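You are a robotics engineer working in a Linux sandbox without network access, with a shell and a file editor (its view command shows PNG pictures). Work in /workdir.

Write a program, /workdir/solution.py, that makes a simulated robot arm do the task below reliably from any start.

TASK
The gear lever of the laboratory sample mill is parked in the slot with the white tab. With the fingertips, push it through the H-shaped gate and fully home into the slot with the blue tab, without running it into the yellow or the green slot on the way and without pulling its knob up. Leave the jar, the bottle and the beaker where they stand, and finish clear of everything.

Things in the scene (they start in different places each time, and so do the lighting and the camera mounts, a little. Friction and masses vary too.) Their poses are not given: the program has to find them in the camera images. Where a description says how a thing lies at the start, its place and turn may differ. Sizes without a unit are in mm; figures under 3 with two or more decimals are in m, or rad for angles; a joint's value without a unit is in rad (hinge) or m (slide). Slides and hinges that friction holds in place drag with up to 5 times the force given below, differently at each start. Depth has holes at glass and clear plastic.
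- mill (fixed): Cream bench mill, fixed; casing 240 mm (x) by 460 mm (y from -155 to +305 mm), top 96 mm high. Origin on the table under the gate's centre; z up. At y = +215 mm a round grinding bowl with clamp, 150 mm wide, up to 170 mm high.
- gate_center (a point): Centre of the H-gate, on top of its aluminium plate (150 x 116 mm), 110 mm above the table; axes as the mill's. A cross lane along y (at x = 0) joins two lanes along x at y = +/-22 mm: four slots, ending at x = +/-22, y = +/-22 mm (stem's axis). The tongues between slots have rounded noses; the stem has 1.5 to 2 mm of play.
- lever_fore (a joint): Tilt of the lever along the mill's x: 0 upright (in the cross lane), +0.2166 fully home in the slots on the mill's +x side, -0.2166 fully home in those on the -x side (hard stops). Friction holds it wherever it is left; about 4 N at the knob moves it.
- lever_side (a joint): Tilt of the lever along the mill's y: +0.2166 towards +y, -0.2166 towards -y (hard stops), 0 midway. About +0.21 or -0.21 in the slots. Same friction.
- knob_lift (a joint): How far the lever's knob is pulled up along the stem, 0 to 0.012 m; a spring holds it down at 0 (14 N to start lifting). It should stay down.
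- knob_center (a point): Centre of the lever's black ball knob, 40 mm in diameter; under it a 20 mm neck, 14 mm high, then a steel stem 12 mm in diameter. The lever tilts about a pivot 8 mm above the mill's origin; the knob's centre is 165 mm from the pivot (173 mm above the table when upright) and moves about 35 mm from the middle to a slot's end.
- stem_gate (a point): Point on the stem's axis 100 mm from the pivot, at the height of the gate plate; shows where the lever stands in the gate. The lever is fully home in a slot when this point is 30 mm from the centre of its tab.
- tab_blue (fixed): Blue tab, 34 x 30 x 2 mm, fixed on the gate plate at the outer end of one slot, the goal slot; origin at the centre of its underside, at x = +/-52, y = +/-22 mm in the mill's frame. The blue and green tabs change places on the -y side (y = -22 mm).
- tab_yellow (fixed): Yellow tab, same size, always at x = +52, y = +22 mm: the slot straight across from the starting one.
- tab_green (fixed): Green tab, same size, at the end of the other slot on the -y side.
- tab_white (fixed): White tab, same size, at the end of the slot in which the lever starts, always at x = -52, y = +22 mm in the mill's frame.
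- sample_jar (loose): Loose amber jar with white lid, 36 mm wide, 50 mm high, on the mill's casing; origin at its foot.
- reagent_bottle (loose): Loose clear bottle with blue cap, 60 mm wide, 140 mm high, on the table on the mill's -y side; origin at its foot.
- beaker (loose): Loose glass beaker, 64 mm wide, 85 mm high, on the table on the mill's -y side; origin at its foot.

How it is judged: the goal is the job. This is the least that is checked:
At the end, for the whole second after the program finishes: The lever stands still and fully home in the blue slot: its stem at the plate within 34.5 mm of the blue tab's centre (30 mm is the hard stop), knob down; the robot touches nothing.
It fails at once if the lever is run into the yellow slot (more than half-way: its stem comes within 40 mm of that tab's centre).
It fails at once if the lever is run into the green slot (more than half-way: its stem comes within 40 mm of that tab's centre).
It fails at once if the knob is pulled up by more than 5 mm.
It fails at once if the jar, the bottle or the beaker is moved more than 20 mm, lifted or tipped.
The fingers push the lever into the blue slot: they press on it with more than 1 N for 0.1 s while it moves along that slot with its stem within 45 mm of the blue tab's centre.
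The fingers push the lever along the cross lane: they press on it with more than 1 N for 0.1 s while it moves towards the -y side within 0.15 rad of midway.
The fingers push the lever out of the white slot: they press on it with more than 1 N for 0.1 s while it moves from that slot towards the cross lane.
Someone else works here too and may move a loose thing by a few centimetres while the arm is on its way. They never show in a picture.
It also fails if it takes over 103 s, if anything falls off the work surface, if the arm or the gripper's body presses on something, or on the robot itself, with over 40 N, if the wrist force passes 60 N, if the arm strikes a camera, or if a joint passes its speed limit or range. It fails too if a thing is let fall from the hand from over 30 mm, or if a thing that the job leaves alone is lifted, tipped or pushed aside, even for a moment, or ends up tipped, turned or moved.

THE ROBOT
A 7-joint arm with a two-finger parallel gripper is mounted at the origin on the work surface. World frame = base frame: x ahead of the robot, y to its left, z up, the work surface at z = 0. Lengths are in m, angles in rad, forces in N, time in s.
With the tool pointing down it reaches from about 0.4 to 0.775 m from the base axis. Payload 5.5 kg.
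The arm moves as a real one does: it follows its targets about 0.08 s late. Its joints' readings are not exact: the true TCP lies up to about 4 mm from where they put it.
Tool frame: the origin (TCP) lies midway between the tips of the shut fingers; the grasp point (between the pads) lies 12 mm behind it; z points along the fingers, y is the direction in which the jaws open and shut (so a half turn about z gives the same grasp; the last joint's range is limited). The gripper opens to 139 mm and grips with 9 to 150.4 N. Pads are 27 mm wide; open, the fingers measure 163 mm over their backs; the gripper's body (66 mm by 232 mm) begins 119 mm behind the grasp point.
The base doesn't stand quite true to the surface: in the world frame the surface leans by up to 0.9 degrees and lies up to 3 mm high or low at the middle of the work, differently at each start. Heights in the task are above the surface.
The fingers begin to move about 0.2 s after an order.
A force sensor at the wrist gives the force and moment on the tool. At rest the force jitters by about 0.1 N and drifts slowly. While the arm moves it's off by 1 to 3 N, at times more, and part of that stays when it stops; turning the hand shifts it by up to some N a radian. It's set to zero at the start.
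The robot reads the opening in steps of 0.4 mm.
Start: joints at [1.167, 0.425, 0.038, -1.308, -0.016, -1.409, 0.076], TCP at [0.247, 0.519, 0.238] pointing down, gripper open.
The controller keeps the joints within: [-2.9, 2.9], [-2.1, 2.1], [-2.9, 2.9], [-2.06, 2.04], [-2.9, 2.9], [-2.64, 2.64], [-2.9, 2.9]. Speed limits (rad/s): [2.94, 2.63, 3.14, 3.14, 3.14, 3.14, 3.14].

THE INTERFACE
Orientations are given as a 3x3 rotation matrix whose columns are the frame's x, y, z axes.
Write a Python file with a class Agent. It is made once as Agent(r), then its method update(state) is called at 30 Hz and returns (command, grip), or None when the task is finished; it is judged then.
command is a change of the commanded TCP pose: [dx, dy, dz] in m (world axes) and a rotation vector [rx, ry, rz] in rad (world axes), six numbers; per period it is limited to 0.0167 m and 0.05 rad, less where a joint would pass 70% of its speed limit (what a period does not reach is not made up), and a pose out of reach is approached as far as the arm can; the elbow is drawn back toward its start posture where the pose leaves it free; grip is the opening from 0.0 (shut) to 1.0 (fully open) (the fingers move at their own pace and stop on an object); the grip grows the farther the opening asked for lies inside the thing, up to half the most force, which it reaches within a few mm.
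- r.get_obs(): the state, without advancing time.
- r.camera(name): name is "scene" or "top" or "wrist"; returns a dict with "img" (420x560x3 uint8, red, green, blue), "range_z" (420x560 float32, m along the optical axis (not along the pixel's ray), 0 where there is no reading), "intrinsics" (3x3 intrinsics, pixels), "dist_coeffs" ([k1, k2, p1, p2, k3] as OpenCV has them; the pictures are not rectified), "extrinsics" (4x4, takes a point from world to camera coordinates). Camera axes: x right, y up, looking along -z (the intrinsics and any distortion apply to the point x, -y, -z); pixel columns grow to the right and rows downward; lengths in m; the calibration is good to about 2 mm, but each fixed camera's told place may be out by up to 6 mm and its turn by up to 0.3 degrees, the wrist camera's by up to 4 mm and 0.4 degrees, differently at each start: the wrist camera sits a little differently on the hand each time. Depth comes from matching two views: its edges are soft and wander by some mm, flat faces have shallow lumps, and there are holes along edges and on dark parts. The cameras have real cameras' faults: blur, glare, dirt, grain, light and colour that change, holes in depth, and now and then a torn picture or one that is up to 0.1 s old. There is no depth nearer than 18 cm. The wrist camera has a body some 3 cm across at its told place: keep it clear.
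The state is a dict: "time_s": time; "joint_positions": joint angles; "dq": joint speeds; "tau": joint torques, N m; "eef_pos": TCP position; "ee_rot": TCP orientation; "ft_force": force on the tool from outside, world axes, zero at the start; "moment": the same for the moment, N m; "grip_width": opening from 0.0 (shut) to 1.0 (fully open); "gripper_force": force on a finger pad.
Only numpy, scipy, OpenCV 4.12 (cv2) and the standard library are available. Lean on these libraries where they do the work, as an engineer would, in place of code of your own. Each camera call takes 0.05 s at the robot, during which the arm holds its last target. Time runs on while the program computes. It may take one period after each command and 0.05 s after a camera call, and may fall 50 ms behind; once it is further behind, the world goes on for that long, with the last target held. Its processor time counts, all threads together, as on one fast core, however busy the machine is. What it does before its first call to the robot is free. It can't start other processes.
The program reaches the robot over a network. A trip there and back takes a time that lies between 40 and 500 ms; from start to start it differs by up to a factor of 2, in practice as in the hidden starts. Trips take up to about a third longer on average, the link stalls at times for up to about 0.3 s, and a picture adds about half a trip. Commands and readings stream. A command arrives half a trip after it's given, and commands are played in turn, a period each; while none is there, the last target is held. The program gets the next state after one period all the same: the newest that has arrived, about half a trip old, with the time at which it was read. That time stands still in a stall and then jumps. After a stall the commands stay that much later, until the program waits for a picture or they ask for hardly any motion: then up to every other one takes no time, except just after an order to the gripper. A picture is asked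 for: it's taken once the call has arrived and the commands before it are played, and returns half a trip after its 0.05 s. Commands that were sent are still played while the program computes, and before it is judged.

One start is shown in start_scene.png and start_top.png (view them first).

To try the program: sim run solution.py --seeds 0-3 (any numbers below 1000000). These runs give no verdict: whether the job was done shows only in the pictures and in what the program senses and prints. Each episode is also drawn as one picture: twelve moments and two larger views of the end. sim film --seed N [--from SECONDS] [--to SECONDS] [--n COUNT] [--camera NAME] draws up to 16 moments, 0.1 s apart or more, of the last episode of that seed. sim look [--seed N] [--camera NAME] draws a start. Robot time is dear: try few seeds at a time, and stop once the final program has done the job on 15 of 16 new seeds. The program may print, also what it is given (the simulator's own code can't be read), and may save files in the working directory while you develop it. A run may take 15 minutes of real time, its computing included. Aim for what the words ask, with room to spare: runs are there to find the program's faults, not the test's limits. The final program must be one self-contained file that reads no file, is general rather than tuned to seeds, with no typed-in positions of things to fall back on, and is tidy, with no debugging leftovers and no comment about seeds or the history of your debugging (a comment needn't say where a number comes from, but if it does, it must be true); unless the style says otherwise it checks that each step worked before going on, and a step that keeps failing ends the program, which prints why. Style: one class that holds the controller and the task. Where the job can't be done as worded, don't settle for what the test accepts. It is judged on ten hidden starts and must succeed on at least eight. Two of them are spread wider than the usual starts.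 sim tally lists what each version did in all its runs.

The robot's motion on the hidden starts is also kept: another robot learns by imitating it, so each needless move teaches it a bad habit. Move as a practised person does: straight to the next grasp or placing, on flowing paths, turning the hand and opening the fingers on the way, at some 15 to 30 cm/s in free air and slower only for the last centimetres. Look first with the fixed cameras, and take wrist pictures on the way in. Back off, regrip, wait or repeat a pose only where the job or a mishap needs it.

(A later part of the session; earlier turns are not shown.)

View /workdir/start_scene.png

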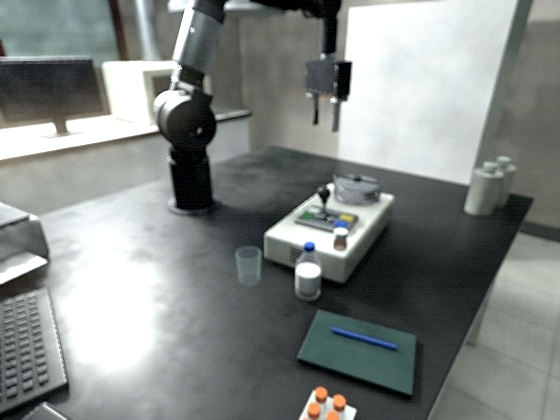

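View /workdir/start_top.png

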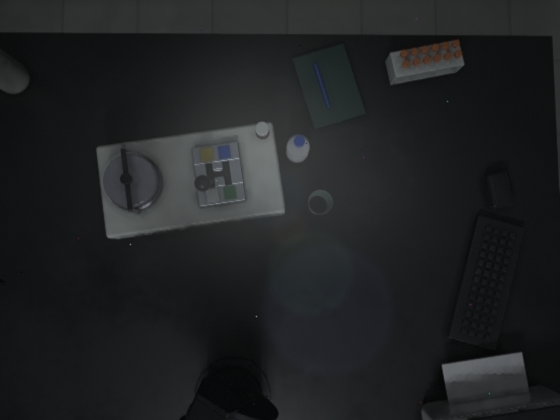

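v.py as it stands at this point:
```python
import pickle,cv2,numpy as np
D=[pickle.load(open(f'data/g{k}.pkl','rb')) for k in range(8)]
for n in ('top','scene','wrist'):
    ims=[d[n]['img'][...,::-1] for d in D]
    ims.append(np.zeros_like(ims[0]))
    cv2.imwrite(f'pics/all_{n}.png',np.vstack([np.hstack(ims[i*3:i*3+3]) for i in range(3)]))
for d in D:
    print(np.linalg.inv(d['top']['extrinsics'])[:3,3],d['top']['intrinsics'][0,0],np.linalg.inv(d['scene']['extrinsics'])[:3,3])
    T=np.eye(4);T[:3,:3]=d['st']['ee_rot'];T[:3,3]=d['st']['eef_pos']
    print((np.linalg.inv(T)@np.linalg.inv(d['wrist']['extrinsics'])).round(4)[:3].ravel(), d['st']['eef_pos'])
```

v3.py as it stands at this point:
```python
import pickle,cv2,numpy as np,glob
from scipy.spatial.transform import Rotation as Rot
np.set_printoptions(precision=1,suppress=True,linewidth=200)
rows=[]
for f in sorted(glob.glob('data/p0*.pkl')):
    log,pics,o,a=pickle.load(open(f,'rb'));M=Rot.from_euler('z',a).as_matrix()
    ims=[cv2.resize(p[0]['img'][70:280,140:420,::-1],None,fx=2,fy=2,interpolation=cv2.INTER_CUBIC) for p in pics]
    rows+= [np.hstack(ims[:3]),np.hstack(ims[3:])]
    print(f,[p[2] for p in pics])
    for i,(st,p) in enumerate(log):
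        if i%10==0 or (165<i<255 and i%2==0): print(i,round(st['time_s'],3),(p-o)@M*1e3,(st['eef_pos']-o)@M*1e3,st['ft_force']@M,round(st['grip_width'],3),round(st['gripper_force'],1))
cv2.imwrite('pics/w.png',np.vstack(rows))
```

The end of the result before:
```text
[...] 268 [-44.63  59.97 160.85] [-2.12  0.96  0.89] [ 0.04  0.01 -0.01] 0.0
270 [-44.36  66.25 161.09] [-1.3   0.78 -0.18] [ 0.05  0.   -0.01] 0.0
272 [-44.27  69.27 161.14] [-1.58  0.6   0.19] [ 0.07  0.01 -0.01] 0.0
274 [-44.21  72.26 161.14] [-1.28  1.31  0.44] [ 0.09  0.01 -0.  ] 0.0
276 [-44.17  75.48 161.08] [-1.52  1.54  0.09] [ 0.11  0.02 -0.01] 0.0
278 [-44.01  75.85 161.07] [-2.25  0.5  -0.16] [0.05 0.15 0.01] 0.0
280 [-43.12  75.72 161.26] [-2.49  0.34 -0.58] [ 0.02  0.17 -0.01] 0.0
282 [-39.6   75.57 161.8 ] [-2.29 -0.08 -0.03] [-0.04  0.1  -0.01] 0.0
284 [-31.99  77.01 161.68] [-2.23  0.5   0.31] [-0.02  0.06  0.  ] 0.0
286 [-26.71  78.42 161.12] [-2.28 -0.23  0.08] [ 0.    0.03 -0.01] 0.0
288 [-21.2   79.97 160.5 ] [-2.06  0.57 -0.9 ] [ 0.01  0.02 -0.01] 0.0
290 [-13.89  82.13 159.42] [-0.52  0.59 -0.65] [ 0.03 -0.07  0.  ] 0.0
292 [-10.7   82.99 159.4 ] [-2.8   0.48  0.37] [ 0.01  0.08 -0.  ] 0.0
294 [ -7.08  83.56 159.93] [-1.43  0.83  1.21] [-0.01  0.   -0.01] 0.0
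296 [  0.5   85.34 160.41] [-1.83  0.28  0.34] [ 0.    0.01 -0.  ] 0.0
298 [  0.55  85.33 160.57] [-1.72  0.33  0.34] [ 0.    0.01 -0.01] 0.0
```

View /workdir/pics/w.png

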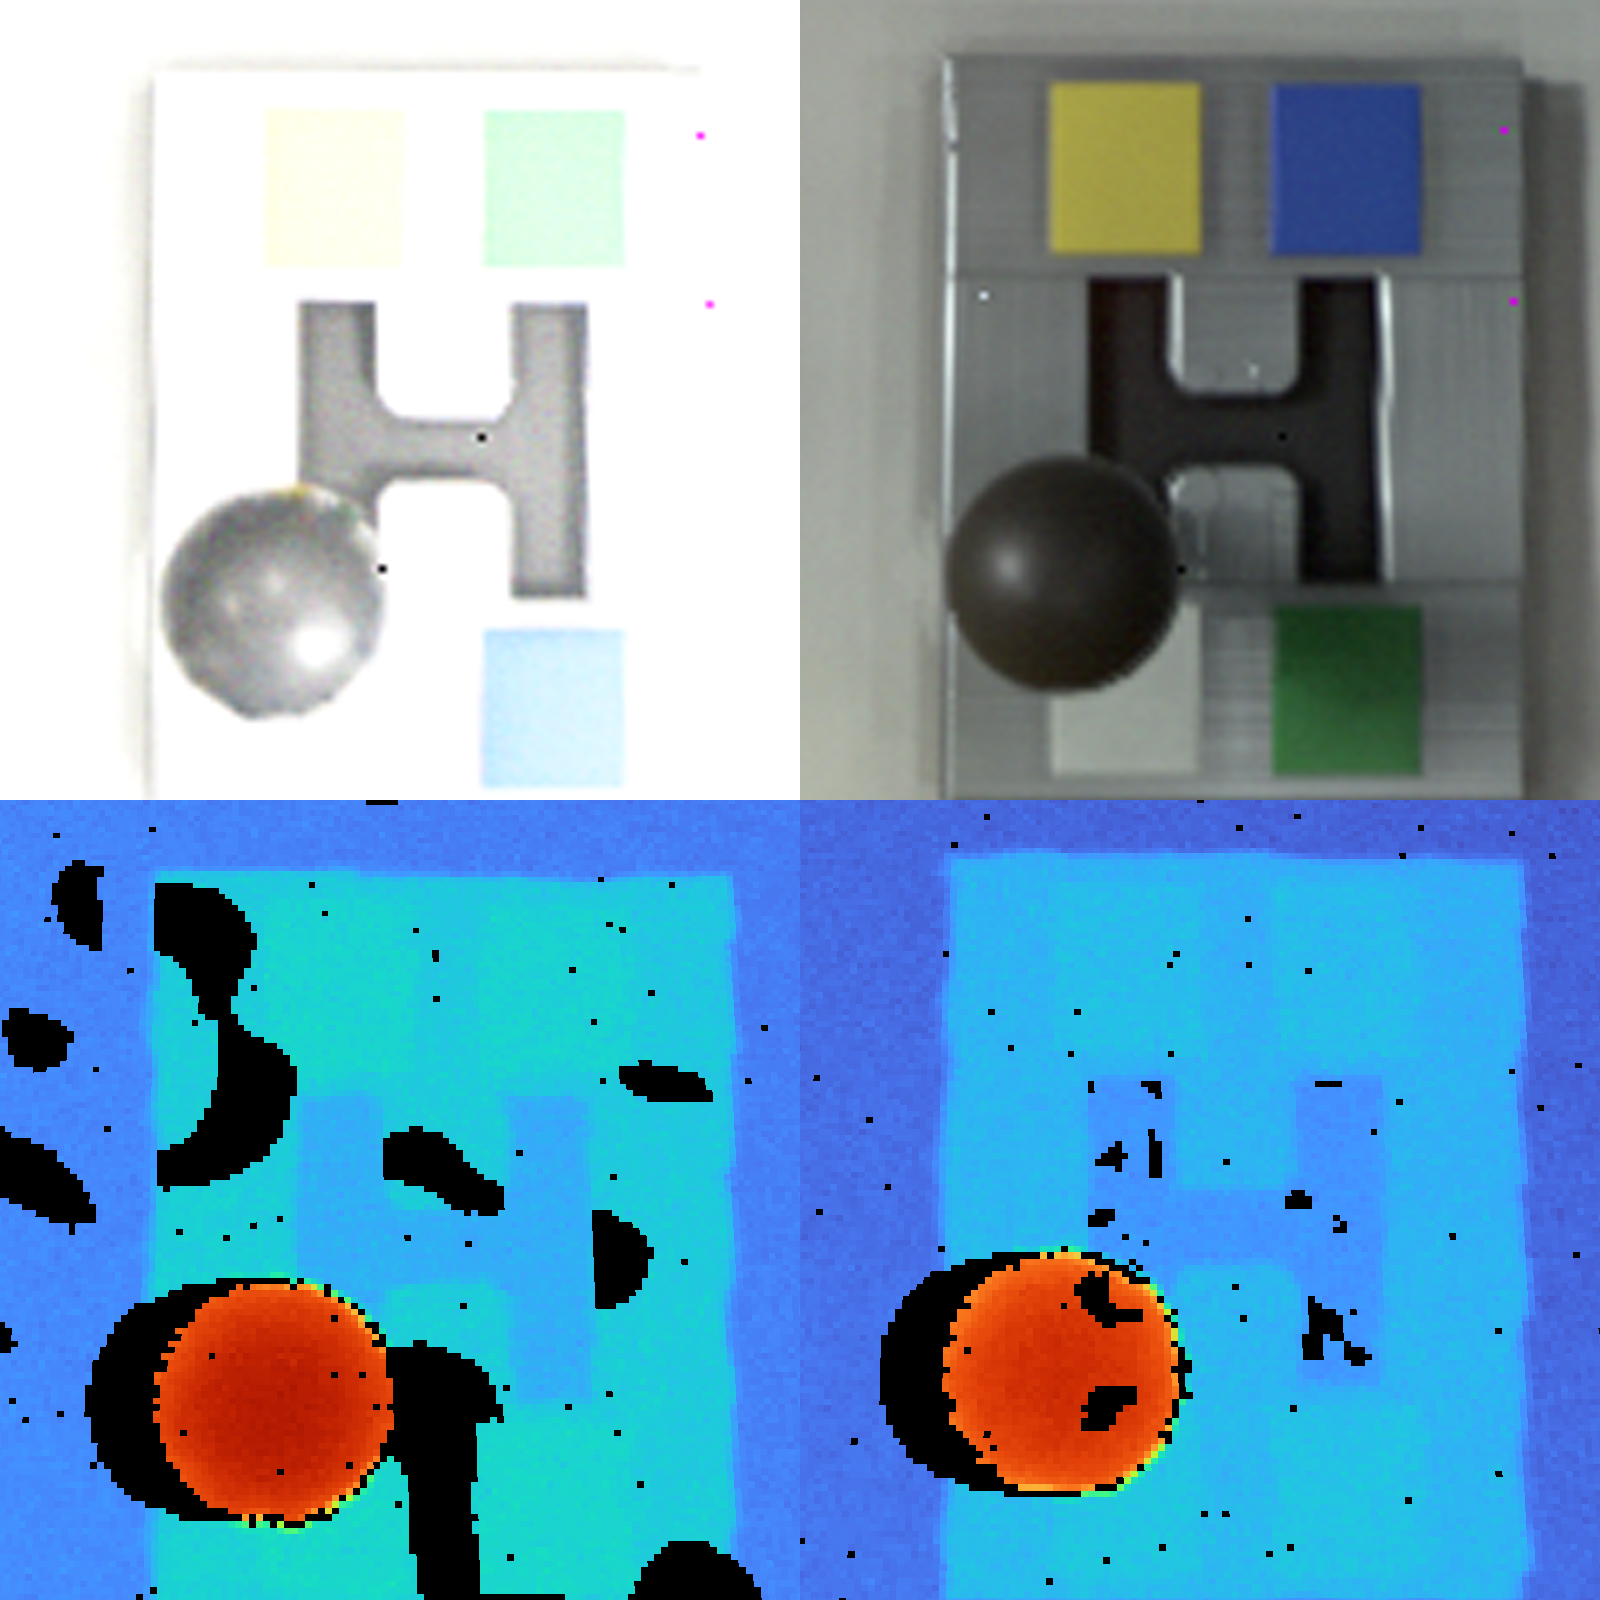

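```bash
cd /workdir; cat > solution.py <<'E'
"""Push the mill's gear lever from the white slot through the H-gate into the blue slot.

The top camera finds the mill and a wrist picture on the way in finds the gate and the knob.
The shut fingertips then make three strokes on the knob, swinging round it in between: out of
the white slot (checked with a picture), along the cross lane and into the blue slot (both
checked by feeling the hard stop). A last picture confirms that the lever is home.

Lengths are in m and forces in N. Places are in the mill's frame unless called "world".
"""
import cv2
import numpy as np
from scipy.interpolate import BSpline
from scipy.spatial.transform import Rotation

# Mill, gate and lever
CASING_SIZE = np.array([0.240, 0.460])
CASING_MID_Y = 0.075
CASING_TOP = 0.096
PLATE_HALF = np.array([0.075, 0.058])
PLATE_TOP = 0.110
TAB_X, LANE_Y = 0.052, 0.022
PIVOT_Z = 0.008
LEVER_LENGTH = 0.165
KNOB_RADIUS = 0.020
THROW = 0.035               # knob's travel from the middle to a hard stop
LANE_TOLERANCE = 0.002      # knob's offset with which the stem still clears the tongues
HOME_TOLERANCE = 0.003

# Shut fingertips
TIP_HALF = np.array([0.0135, 0.0115])   # from the TCP to the pushing faces, along x and y
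TIP_DEPTH = 0.012           # tips below the knob's centre at the end of a stroke
SENSOR_ARM = 0.25           # from the wrist sensor to the point of contact
ARM_STIFFNESS = 12000.0     # N/m

# Motion
PERIOD = 1 / 30
FREE_SPEED, TOUCH_SPEED, PUSH_SPEED, CREEP_SPEED = 0.28, 0.03, 0.055, 0.004
FREE_ACCEL, PUSH_ACCEL = 0.6, 0.25
VIEW_HEIGHT = 0.22
RUN_UP = 0.009              # gap between fingers and knob where a stroke begins
DOUBT = 0.007               # how far the knob may be from where the wrist camera puts it

# Touch
TOUCH_FORCE = 1.5
STOP_FORCE = 5.0            # rise above the lever's drag that tells a hard stop
JAM_FORCE = 36.0

TRIES = 3
MAP_SCALE = 0.001           # pixel size of the gate's plan view
X, Y = np.eye(2)


class Mishap(Exception):
    """A step did not work."""


class Agent:
    def __init__(self, r):
        cv2.setNumThreads(1)
        self.robot = r
        self.template = self.draw_gate()
        self.state = None
        self.target = self.target_rot = None    # commanded TCP pose, world
        self.origin = self.axes = None          # mill's pose, world
        self.knob = np.array([-THROW, THROW])
        self.blue_votes = 0.0                   # positive if the blue tab is on the +x side
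        self.free_moment = None
        self.drag = np.zeros(2)                 # force that slides the lever along x and y
        self.steps = self.task()

    def update(self, state):
        self.state = state
        try:
            command = next(self.steps, None)
        except Mishap as why:
            print(f"Giving up: {why}.")
            return None
        return None if command is None else (command, 0.0)

    # ------------------------------------------------------------------ task

    def task(self):
        self.target, self.target_rot = self.state["eef_pos"], self.state["ee_rot"]
        self.origin, self.axes = self.picture("top", self.find_mill)
        yield from self.glide([self.viewpoint()])
        yield from self.settle()
        self.origin, self.axes, self.knob = self.picture("wrist", self.find_gate_and_tabs)
        self.free_moment = self.robot.get_obs()["moment"]
        side = np.sign(self.blue_votes)

        for _ in range(TRIES):
            trouble = "the lever is not home in the blue slot"
            try:
                yield from self.shift_lever(side)
            except Mishap as why:
                trouble = str(why)
            yield from self.withdraw()
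            yield from self.look_at_knob()
            if self.in_goal_lane() and side * self.knob[0] > THROW - HOME_TOLERANCE:
                print("The lever is home in the blue slot.")
                return
            print(f"Not done: {trouble}.")
        raise Mishap(f"after {TRIES} tries, {trouble}")

    def shift_lever(self, side):
        """Make the strokes that remain from where the knob stands."""
        if not self.in_goal_lane():
            yield from self.enter_cross_lane()
            yield from self.stroke(-Y, THROW, to_stop=True)
        yield from self.stroke(side * X, THROW, to_stop=True)

    def enter_cross_lane(self):
        for _ in range(TRIES):
            if abs(self.knob[0]) <= LANE_TOLERANCE:
                return
            way = -np.sign(self.knob[0]) * X
            yield from self.stroke(way, 0.0, to_stop=False)
            if way[0] < 0:      # from this side the hand hides the knob
                yield from self.withdraw()
            yield from self.look_at_knob()
        if abs(self.knob[0]) > LANE_TOLERANCE:
            raise Mishap("the lever does not line up with the cross lane")

    def in_goal_lane(self):
        """Whether the stem is in line with the slots on the -y side."""
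        in_slot = abs(self.knob[0]) > THROW / 2
        return self.knob[1] < (0.0 if in_slot else HOME_TOLERANCE - THROW)

    def look_at_knob(self):
        yield from self.settle()
        self.knob = self.picture("wrist", self.find_gate)[2]

    # ------------------------------------------------------------------ pushing

    def stroke(self, way, goal, to_stop):
        """Push the knob along `way` until it is at `goal`, or at the hard stop there.

        Readings arrive late, so the stroke is sized from where the knob is first felt, and a
        hard stop is only crept up to.
        """
        axis = np.argmax(abs(way))
        start = self.knob @ way
        reach = KNOB_RADIUS + TIP_HALF[axis]
        aside = self.knob - start * way

        def tip_height(knob_at):
            """Follows the ball's surface, so that the fingers do not rub the knob up or down."""
            rolling = KNOB_RADIUS / LEVER_LENGTH * (goal - knob_at)
            return self.knob_height(aside + knob_at * way) - TIP_DEPTH - rolling

        touch = start - reach
        along = touch - RUN_UP
        place = np.r_[aside + along * way, tip_height(start - RUN_UP)]
        speed = yield from self.line_up(place, way)

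        last_free, gap, touched = along, DOUBT, False
        drags, last_time = [], None
        while True:
            tip = self.to_mill(self.state["eef_pos"])[:2]
            sensed, force = tip @ way, self.push_force(way)
            fresh, last_time = self.state["time_s"] != last_time, self.state["time_s"]
            lined_up = np.linalg.norm(tip - sensed * way - aside) < DOUBT
            if lined_up and not touched:
                if force < TOUCH_FORCE:
                    last_free = sensed
                else:
                    touched, gap = True, min(abs(sensed - last_free), DOUBT)
                    touch = np.clip(touch, min(last_free, sensed), sensed)
            if not touched and last_free > touch + 2 * DOUBT:
                raise Mishap("the fingers did not meet the knob")

            knob_at = start + sensed - touch
            if touched:
                self.knob = aside + np.clip(knob_at, start, THROW) * way
                if force > JAM_FORCE:
                    raise Mishap("the lever jammed")
                if start + 0.002 < knob_at < goal - DOUBT:
                    drags.append(force)
                    self.drag[axis] = np.median(drags[-10:])
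                elif to_stop and knob_at >= goal - DOUBT:
                    if force > self.drag[axis] + STOP_FORCE:
                        break
                    if knob_at > goal + DOUBT:
                        raise Mishap("the hard stop was not felt")

            end = touch + goal - start + self.drag[axis] / ARM_STIFFNESS
            if to_stop or not touched:
                end -= gap + 0.001
            elif along >= end:
                break
            cruise = PUSH_SPEED if along > touch + 0.002 else TOUCH_SPEED
            braking = np.sqrt(2 * PUSH_ACCEL * max(end - along, 0.0))
            speed = min(cruise, braking, speed + PUSH_ACCEL * PERIOD)
            step = max(min(speed * PERIOD, end - along), CREEP_SPEED * PERIOD * fresh)
            planned = start + along - touch
            place += np.r_[step * way, tip_height(planned + step) - tip_height(planned)]
            along += step
            yield self.move_to(self.to_world(place))

        self.knob = aside + goal * way
        felt_offset = sensed - (goal - reach) if to_stop else touch - (start - reach)
        self.origin = self.origin + self.axes[:, :2] @ (felt_offset * way)

    def push_force(self, way):
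        """Force of the fingertips along `way`, from the wrist moment (quieter than the force)."""
        moment = (self.state["moment"] - self.free_moment) @ self.axes
        return (moment[1] * way[0] - moment[0] * way[1]) / SENSOR_ARM

    @staticmethod
    def knob_height(xy):
        return PIVOT_Z + np.sqrt(LEVER_LENGTH ** 2 - np.sum(np.square(xy), axis=-1))

    # ------------------------------------------------------------------ free motion

    def viewpoint(self):
        """A place above and behind the knob from which the wrist camera sees it and the gate."""
        return np.array([min(self.knob[0], 0.0) - 0.05, self.knob[1], VIEW_HEIGHT])

    def line_up(self, entry, way):
        """Bring the fingertips to `entry`, heading along `way`; returns their speed there."""
        here = self.to_mill(self.target)
        behind = entry - np.r_[0.012 * way, 0.0]
        outward = self.outward(here)
        if here[2] > self.knob_height(self.knob) + KNOB_RADIUS:
            above = np.r_[behind[:2], VIEW_HEIGHT]
            route = [behind] if outward @ way < -0.9 else [above, above, behind]
        elif outward @ way < -0.9:
            yield from self.glide([entry])
            return 0.0
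        else:
            across = [] if outward @ way < 0.9 else [np.array([-outward[1], outward[0]])]
            faces = [outward, *across, -way]
            corners = [np.r_[self.knob + 0.043 * (a + b), entry[2]]
                       for a, b in zip(faces, faces[1:])]
            route = [here + np.r_[0.018 * outward, 0.0], *corners, behind]
        yield from self.glide([*route, entry], TOUCH_SPEED)
        return TOUCH_SPEED

    def withdraw(self):
        """Back off the knob and rise to the viewpoint."""
        here, view = self.to_mill(self.target), self.viewpoint()
        outward = self.outward(here)
        route = [here + np.r_[0.018 * outward, 0.0]]
        if outward[0] >= 0:     # the way leads over the knob
            route.append(np.r_[route[0][:2], VIEW_HEIGHT + 0.015])
        yield from self.glide([*route, view])

    def outward(self, place):
        """The gate's axis direction that points from the knob most nearly towards `place`."""
        return max((X, Y, -X, -Y), key=lambda way: way @ (place[:2] - self.knob))

    def glide(self, route, end_speed=0.0):
        """Follow the B-spline with control points `route`, squaring the hand to the gate."""
        points = np.vstack([self.target, self.to_world(np.array(route))])
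        degree = min(3, len(points) - 1)
        knots = np.r_[[0] * degree, np.linspace(0, 1, len(points) - degree + 1), [1] * degree]
        spline = BSpline(knots, points, degree)
        u = np.linspace(0, 1, 200)
        path, tangent = spline(u), spline(u, 1)
        arc = np.r_[0, np.cumsum(np.linalg.norm(np.diff(path, axis=0), axis=1) + 1e-9)]
        curvature = (np.linalg.norm(np.cross(tangent, spline(u, 2)), axis=1)
                     / (np.linalg.norm(tangent, axis=1) ** 3 + 1e-15))
        limit = np.minimum(FREE_SPEED ** 2, FREE_ACCEL / (curvature + 1e-9))
        limit[0], limit[-1] = 0.0, end_speed ** 2
        speed = np.sqrt(np.min(limit + 2 * FREE_ACCEL * abs(arc[:, None] - arc), axis=1))
        times = np.r_[0, np.cumsum(2 * np.diff(arc) / (speed[1:] + speed[:-1]))]

        first_rot = self.target_rot
        turn = Rotation.from_matrix(self.axes @ np.diag([1, -1, -1]) @ first_rot.T).as_rotvec()
        for share in np.linspace(0, 1, int(times[-1] / PERIOD) + 2)[1:]:
            eased = share * share * (3 - 2 * share)
            yield self.move_to(spline(np.interp(share * times[-1], times, u)),
                               Rotation.from_rotvec(eased * turn).as_matrix() @ first_rot)

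    def settle(self):
        """Let the lagging arm catch up before a picture."""
        for _ in range(4):
            yield self.move_to(self.target)

    def move_to(self, position, rot=None):
        """The command that takes the commanded pose to the given world pose."""
        rot = self.target_rot if rot is None else rot
        turn = Rotation.from_matrix(rot @ self.target_rot.T).as_rotvec()
        command = np.r_[position - self.target, turn]
        self.target, self.target_rot = position, rot
        return command

    def to_world(self, points):
        return points @ self.axes.T + self.origin

    def to_mill(self, points):
        return (points - self.origin) @ self.axes

    # ------------------------------------------------------------------ vision

    def picture(self, camera, read):
        """Take pictures until `read` makes sense of one."""
        for _ in range(2 * TRIES):
            try:
                return read(self.robot.camera(camera))
            except Mishap as why:
                trouble = why
        raise Mishap(f"{trouble} in the {camera} camera's pictures")

    def find_mill(self, view):
        """The mill's rough pose, from the outline of its casing in the depth picture."""
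        cloud = self.point_cloud(view)
        level = (abs(cloud[..., 2] - (CASING_TOP + PLATE_TOP) / 2) < 0.025).astype(np.uint8)
        count, labels, stats, _ = cv2.connectedComponentsWithStats(
            cv2.morphologyEx(level, cv2.MORPH_OPEN, np.ones((3, 3))))
        for label in 1 + np.argsort(-stats[1:count, cv2.CC_STAT_AREA])[:3]:
            points = cloud[labels == label]
            middle, size, angle = cv2.minAreaRect(points[:, :2].astype(np.float32))
            if np.all(abs(np.sort(size) - CASING_SIZE) < 0.025):
                break
        else:
            raise Mishap("the mill's casing was not found")

        top = np.median(points[:, 2])
        plate = points[abs(points[:, 2] - top - (PLATE_TOP - CASING_TOP)) < 0.006]
        poses = []
        for yaw in angle + 90 * (size[0] > size[1]) + np.array([0, 180]):
            axes = Rotation.from_euler("z", yaw, degrees=True).as_matrix()
            origin = np.r_[middle, top - CASING_TOP] - CASING_MID_Y * axes[:, 1]
            on_plate = np.all(abs((plate - origin) @ axes[:, :2]) < PLATE_HALF, axis=1)
            poses.append((on_plate.sum(), origin, axes))
        _, origin, axes = max(poses, key=lambda pose: pose[0])
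        self.blue_votes = self.blue_vote(view, origin, axes)
        return origin, axes

    def find_gate_and_tabs(self, view):
        origin, axes, knob = self.find_gate(view)
        self.blue_votes += self.blue_vote(view, origin, axes)
        if abs(self.blue_votes) < 15:
            raise Mishap("the blue tab could not be told from the green one")
        return origin, axes, knob

    def blue_vote(self, view, origin, axes):
        """How much bluer the -y tab on the +x side is than the one on the -x side."""
        blueness = []
        for x in (TAB_X, -TAB_X):
            patch = self.grid((x, -LANE_Y), (0.008, 0.008), 0.002, PLATE_TOP)
            colours = self.sample(view["img"], self.project(view, patch @ axes.T + origin))
            blueness.append(np.median(colours[..., 2].astype(float) - colours[..., 1]))
        return blueness[0] - blueness[1]

    def find_gate(self, view):
        """The mill's pose and the knob's place, from a wrist picture."""
        origin, axes = self.level_casing(view)
        finger_edge = self.target + self.target_rot[:, 0] * (TIP_HALF[0] + 0.004)
        hand_row = self.project(view, finger_edge)[1]
        knob = self.find_knob(view, origin, axes, hand_row, (0.0, 0.0), THROW + 0.018, 0.002)
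        knob_world = axes @ np.r_[knob, self.knob_height(knob)] + origin

        # Plan view of the plate, less what the knob and the hand hide.
        plan = self.grid((0, 0), PLATE_HALF + 0.02, MAP_SCALE, PLATE_TOP) @ axes.T + origin
        pixels = self.project(view, plan)
        eye = np.linalg.inv(view["extrinsics"])[:3, 3]
        rays = (plan - eye) / np.linalg.norm(plan - eye, axis=-1, keepdims=True)
        off_knob = np.linalg.norm(np.cross(rays, knob_world - eye), axis=-1) > KNOB_RADIUS + 0.004
        seen = off_knob & (pixels[..., 1] < hand_row)
        shade = self.sample(cv2.medianBlur(view["img"], 3).min(axis=2).astype(np.float32), pixels)
        shade[~seen] = np.median(shade[seen])

        corner = cv2.minMaxLoc(cv2.matchTemplate(shade, self.template, cv2.TM_CCOEFF_NORMED))[3]
        try:
            match, warp = cv2.findTransformECC(
                self.template, shade, np.float32(np.c_[np.eye(2), corner]), cv2.MOTION_EUCLIDEAN,
                (cv2.TERM_CRITERIA_COUNT | cv2.TERM_CRITERIA_EPS, 30, 1e-4),
                seen.astype(np.uint8), 3)
        except cv2.error:
            match = 0.0
        if match < 0.5:
            raise Mishap("the gate was not found")
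        centre = warp @ np.r_[(np.array(self.template.shape[::-1]) - 1) / 2, 1]
        origin = origin + axes[:, :2] @ (centre - (np.array(shade.shape[::-1]) - 1) / 2) * MAP_SCALE
        axes = axes @ Rotation.from_euler("z", np.arctan2(warp[1, 0], warp[0, 0])).as_matrix()

        knob = ((knob_world - origin) @ axes)[:2]
        knob = self.find_knob(view, origin, axes, hand_row, knob, 0.003, 0.00025)
        if np.any(abs(knob) > THROW + 0.005):
            raise Mishap("the knob was not found")
        return origin, axes, knob

    def level_casing(self, view):
        """The mill's pose with height and lean fitted to the casing's top."""
        points = self.to_mill(self.point_cloud(view)[::2, ::2].reshape(-1, 3))
        points = points[np.all(abs(points - [0, 0, CASING_TOP]) < [0.105, 0.125, 0.025], axis=1)]
        points = points[np.any(abs(points[:, :2]) > PLATE_HALF + 0.01, axis=1)]
        if len(points) < 100:
            raise Mishap("there was no depth on the casing")
        design = np.c_[points[:, :2], np.ones(len(points))]
        plane = np.array([0, 0, np.median(points[:, 2])])
        for band in (0.006, 0.002):
            near = abs(design @ plane - points[:, 2]) < band
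            plane = np.linalg.lstsq(design[near], points[near, 2], rcond=None)[0]
        axes = self.axes @ Rotation.from_rotvec([plane[1], -plane[0], 0]).as_matrix()
        return self.to_world(np.array([0, 0, plane[2]])) - CASING_TOP * axes[:, 2], axes

    def find_knob(self, view, origin, axes, hand_row, around, span, step):
        """The place near `around` at which the ball's outline best fits a dark disc."""
        places = self.grid(around, (span, span), step, 0.0).reshape(-1, 3)
        places[:, 2] = self.knob_height(places[:, :2])
        centres = places @ axes.T + origin
        sight = centres - np.linalg.inv(view["extrinsics"])[:3, 3]
        sight /= np.linalg.norm(sight, axis=1, keepdims=True)
        right = np.cross(sight, axes[:, 0])
        right /= np.linalg.norm(right, axis=1, keepdims=True)
        angles = np.linspace(0, 2 * np.pi, 48, endpoint=False)[:, None]
        spokes = np.cos(angles) * right[:, None] + np.sin(angles) * np.cross(sight, right)[:, None]
        inner, outer = (self.project(view, centres[:, None] + (KNOB_RADIUS + margin) * spokes)
                        for margin in (-0.0012, 0.0012))
        grey = cv2.GaussianBlur(view["img"].mean(axis=2, dtype=np.float32), (0, 0), 0.8)
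        rise = (self.sample(grey, outer) - self.sample(grey, inner)) * (outer[..., 1] < hand_row)
        return places[np.argmax(np.sum(np.sign(rise) * np.sqrt(abs(rise)), axis=1)), :2]

    @classmethod
    def draw_gate(cls):
        """Plan view of the plate's middle: the H is dark, the three coloured tabs less so."""
        points = cls.grid((0, 0), (0.072, 0.042), MAP_SCALE, 0.0)
        x, y = points[..., 0], points[..., 1]

        def box(mid_x, mid_y, half_x, half_y, rounding=0.0):
            dx, dy = abs(x - mid_x) - half_x + rounding, abs(y - mid_y) - half_y + rounding
            outside = np.hypot(np.maximum(dx, 0), np.maximum(dy, 0))
            distance = outside + np.minimum(np.maximum(dx, dy), 0) - rounding
            return np.clip(0.5 - distance / MAP_SCALE, 0, 1)

        tongues = sum(box(side * 0.0375, 0, 0.030, 0.014, 0.006) for side in (1, -1))
        tabs = sum(box(sx * TAB_X, sy * LANE_Y, 0.017, 0.015)
                   for sx, sy in ((1, 1), (1, -1), (-1, -1)))
        return np.float32(1 - box(0, 0, 0.0305, 0.030) * (1 - tongues) - 0.5 * tabs)

    @staticmethod
    def grid(middle, half, step, height):
        """Points of a level grid; x runs along its columns and y along its rows."""
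        x, y = np.meshgrid(*(m + step * np.arange(-round(h / step), round(h / step) + 1)
                             for m, h in zip(middle, half)))
        return np.dstack([x, y, np.full_like(x, height)])

    @staticmethod
    def sample(image, pixels):
        return cv2.remap(image, pixels.astype(np.float32), None, cv2.INTER_LINEAR,
                         borderMode=cv2.BORDER_REPLICATE)

    @staticmethod
    def project(view, points):
        """Pixels of world points (the top and wrist cameras have no distortion)."""
        to_camera, intrinsics = view["extrinsics"], view["intrinsics"]
        local = (points @ to_camera[:3, :3].T + to_camera[:3, 3]) * [1, -1, -1]
        return local[..., :2] / local[..., 2:] * np.diag(intrinsics)[:2] + intrinsics[:2, 2]

    @staticmethod
    def point_cloud(view):
        """World point of every pixel; those without depth fall on the camera itself."""
        depth, intrinsics = view["range_z"], view["intrinsics"]
        rows, columns = np.indices(depth.shape)
        local = np.dstack([(columns - intrinsics[0, 2]) / intrinsics[0, 0] * depth,
                           (intrinsics[1, 2] - rows) / intrinsics[1, 1] * depth, -depth])
        to_world = np.linalg.inv(view["extrinsics"])
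        return local @ to_world[:3, :3].T + to_world[:3, 3]
E
cat > t1.py <<'E'
import pickle,cv2,numpy as np,glob,time
import solution as S
np.set_printoptions(precision=1,suppress=True,linewidth=200)
e=cv2.findTransformECC
def ecc(*a):
    r=e(*a);print('  cc %.2f'%r[0],end=' ');return r
cv2.findTransformECC=ecc
for k in range(8):
    d=pickle.load(open(f'data/g{k}.pkl','rb'));A=S.Agent(None);t=time.time()
    o,M=A.find_mill(d['top']);print(k,o*1e3,np.degrees(np.arctan2(M[1,0],M[0,0])).round(1),A.blue_votes,round(time.time()-t,3), d['top']['dist_coeffs'],d['wrist']['dist_coeffs'])
for f in sorted(glob.glob('data/p0*.pkl')):
    log,pics,o,a=pickle.load(open(f,'rb'));M=S.Rotation.from_euler('z',a).as_matrix()
    for c,st,i in pics:
        A=S.Agent(None);A.origin,A.axes=o,M;A.target,A.target_rot=st['eef_pos'],st['ee_rot'];t=time.time()
        try:
            o2,M2,k=A.find_gate(c)
            print((o2-o)@M*1e3,S.Rotation.from_matrix(M.T@M2).as_rotvec(degrees=True),k*1e3,A.blue_vote(c,o2,M2),round(time.time()-t,3))
        except S.Mishap as x:print(x)
E
OMP_NUM_THREADS=1 python3 t1.py
```

```text
0 [532.   30.6   5.8] -5.8 -132.0 0.042 [0. 0. 0. 0. 0.] [0. 0. 0. 0. 0.]
1 [534.5 -52.5   8.7] -31.5 -96.0 0.022 [0. 0. 0. 0. 0.] [0. 0. 0. 0. 0.]
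2 [563.3  -7.    3.9] 9.4 169.0 0.019 [0. 0. 0. 0. 0.] [0. 0. 0. 0. 0.]
3 [577.8  26.3   2.8] 32.1 140.0 0.016 [0. 0. 0. 0. 0.] [0. 0. 0. 0. 0.]
4 [521.2  -3.2   0.3] -2.2 -84.0 0.017 [0. 0. 0. 0. 0.] [0. 0. 0. 0. 0.]
5 [ 526.6 -104.     4.2] 6.1 -161.0 0.021 [0. 0. 0. 0. 0.] [0. 0. 0. 0. 0.]
6 [534.   24.1   1.6] -4.0 146.0 0.023 [0. 0. 0. 0. 0.] [0. 0. 0. 0. 0.]
7 [488.2   0.6   0.7] -1.8 172.0 0.024 [0. 0. 0. 0. 0.] [0. 0. 0. 0. 0.]
  cc 0.95 [-11.2  -6.9   3.9] [ 0.7  0.6 -0.4] [-27.6  34.1] -57.0 0.127
  cc 0.92 [-11.1  -7.2   3.9] [ 0.7  0.6 -0.6] [-27.8  33.3] -31.0 0.113
  cc 0.94 [-10.9  -7.6   3.9] [ 0.7  0.6 -0.6] [-28.   33.9] -54.0 0.091
  cc 0.95 [-10.7  -7.1   4.2] [ 0.7  0.6 -0.5] [ 1.7 35.2] -62.0 0.092
  cc 0.66 the knob was not found
  cc 0.94 [-11.1  -6.9   4.4] [ 0.7  0.6 -0.1] [ 4.2 36.3] -58.0 0.087
  cc 0.84 [-7.6 -4.8 -0.6] [ 0.6  0.9 -0.3] [-26.6  33.8] 124.0 0.091
  cc 0.83 [-7.5 -5.1 -0.7] [ 0.6  0.9 -0.2] [-27.2  34. ] 100.0 0.079
  cc 0.82 [-7.2 -5.2 -0.8] [ 0.6  0.9 -0.2] [-26.9  33.9] 113.0 0.062
  cc 0.92 [-7.4 -4.9 -0.5] [ 0.6  0.9 -1.4] [-0.4 34.2] 101.0 0.068
  cc 0.96 the knob was not found
  cc 0.90 [-6.9 -4.6 -0.2] [ 0.6  0.9 -1. ] [ 1.5 34.6] 140.0 0.069
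```

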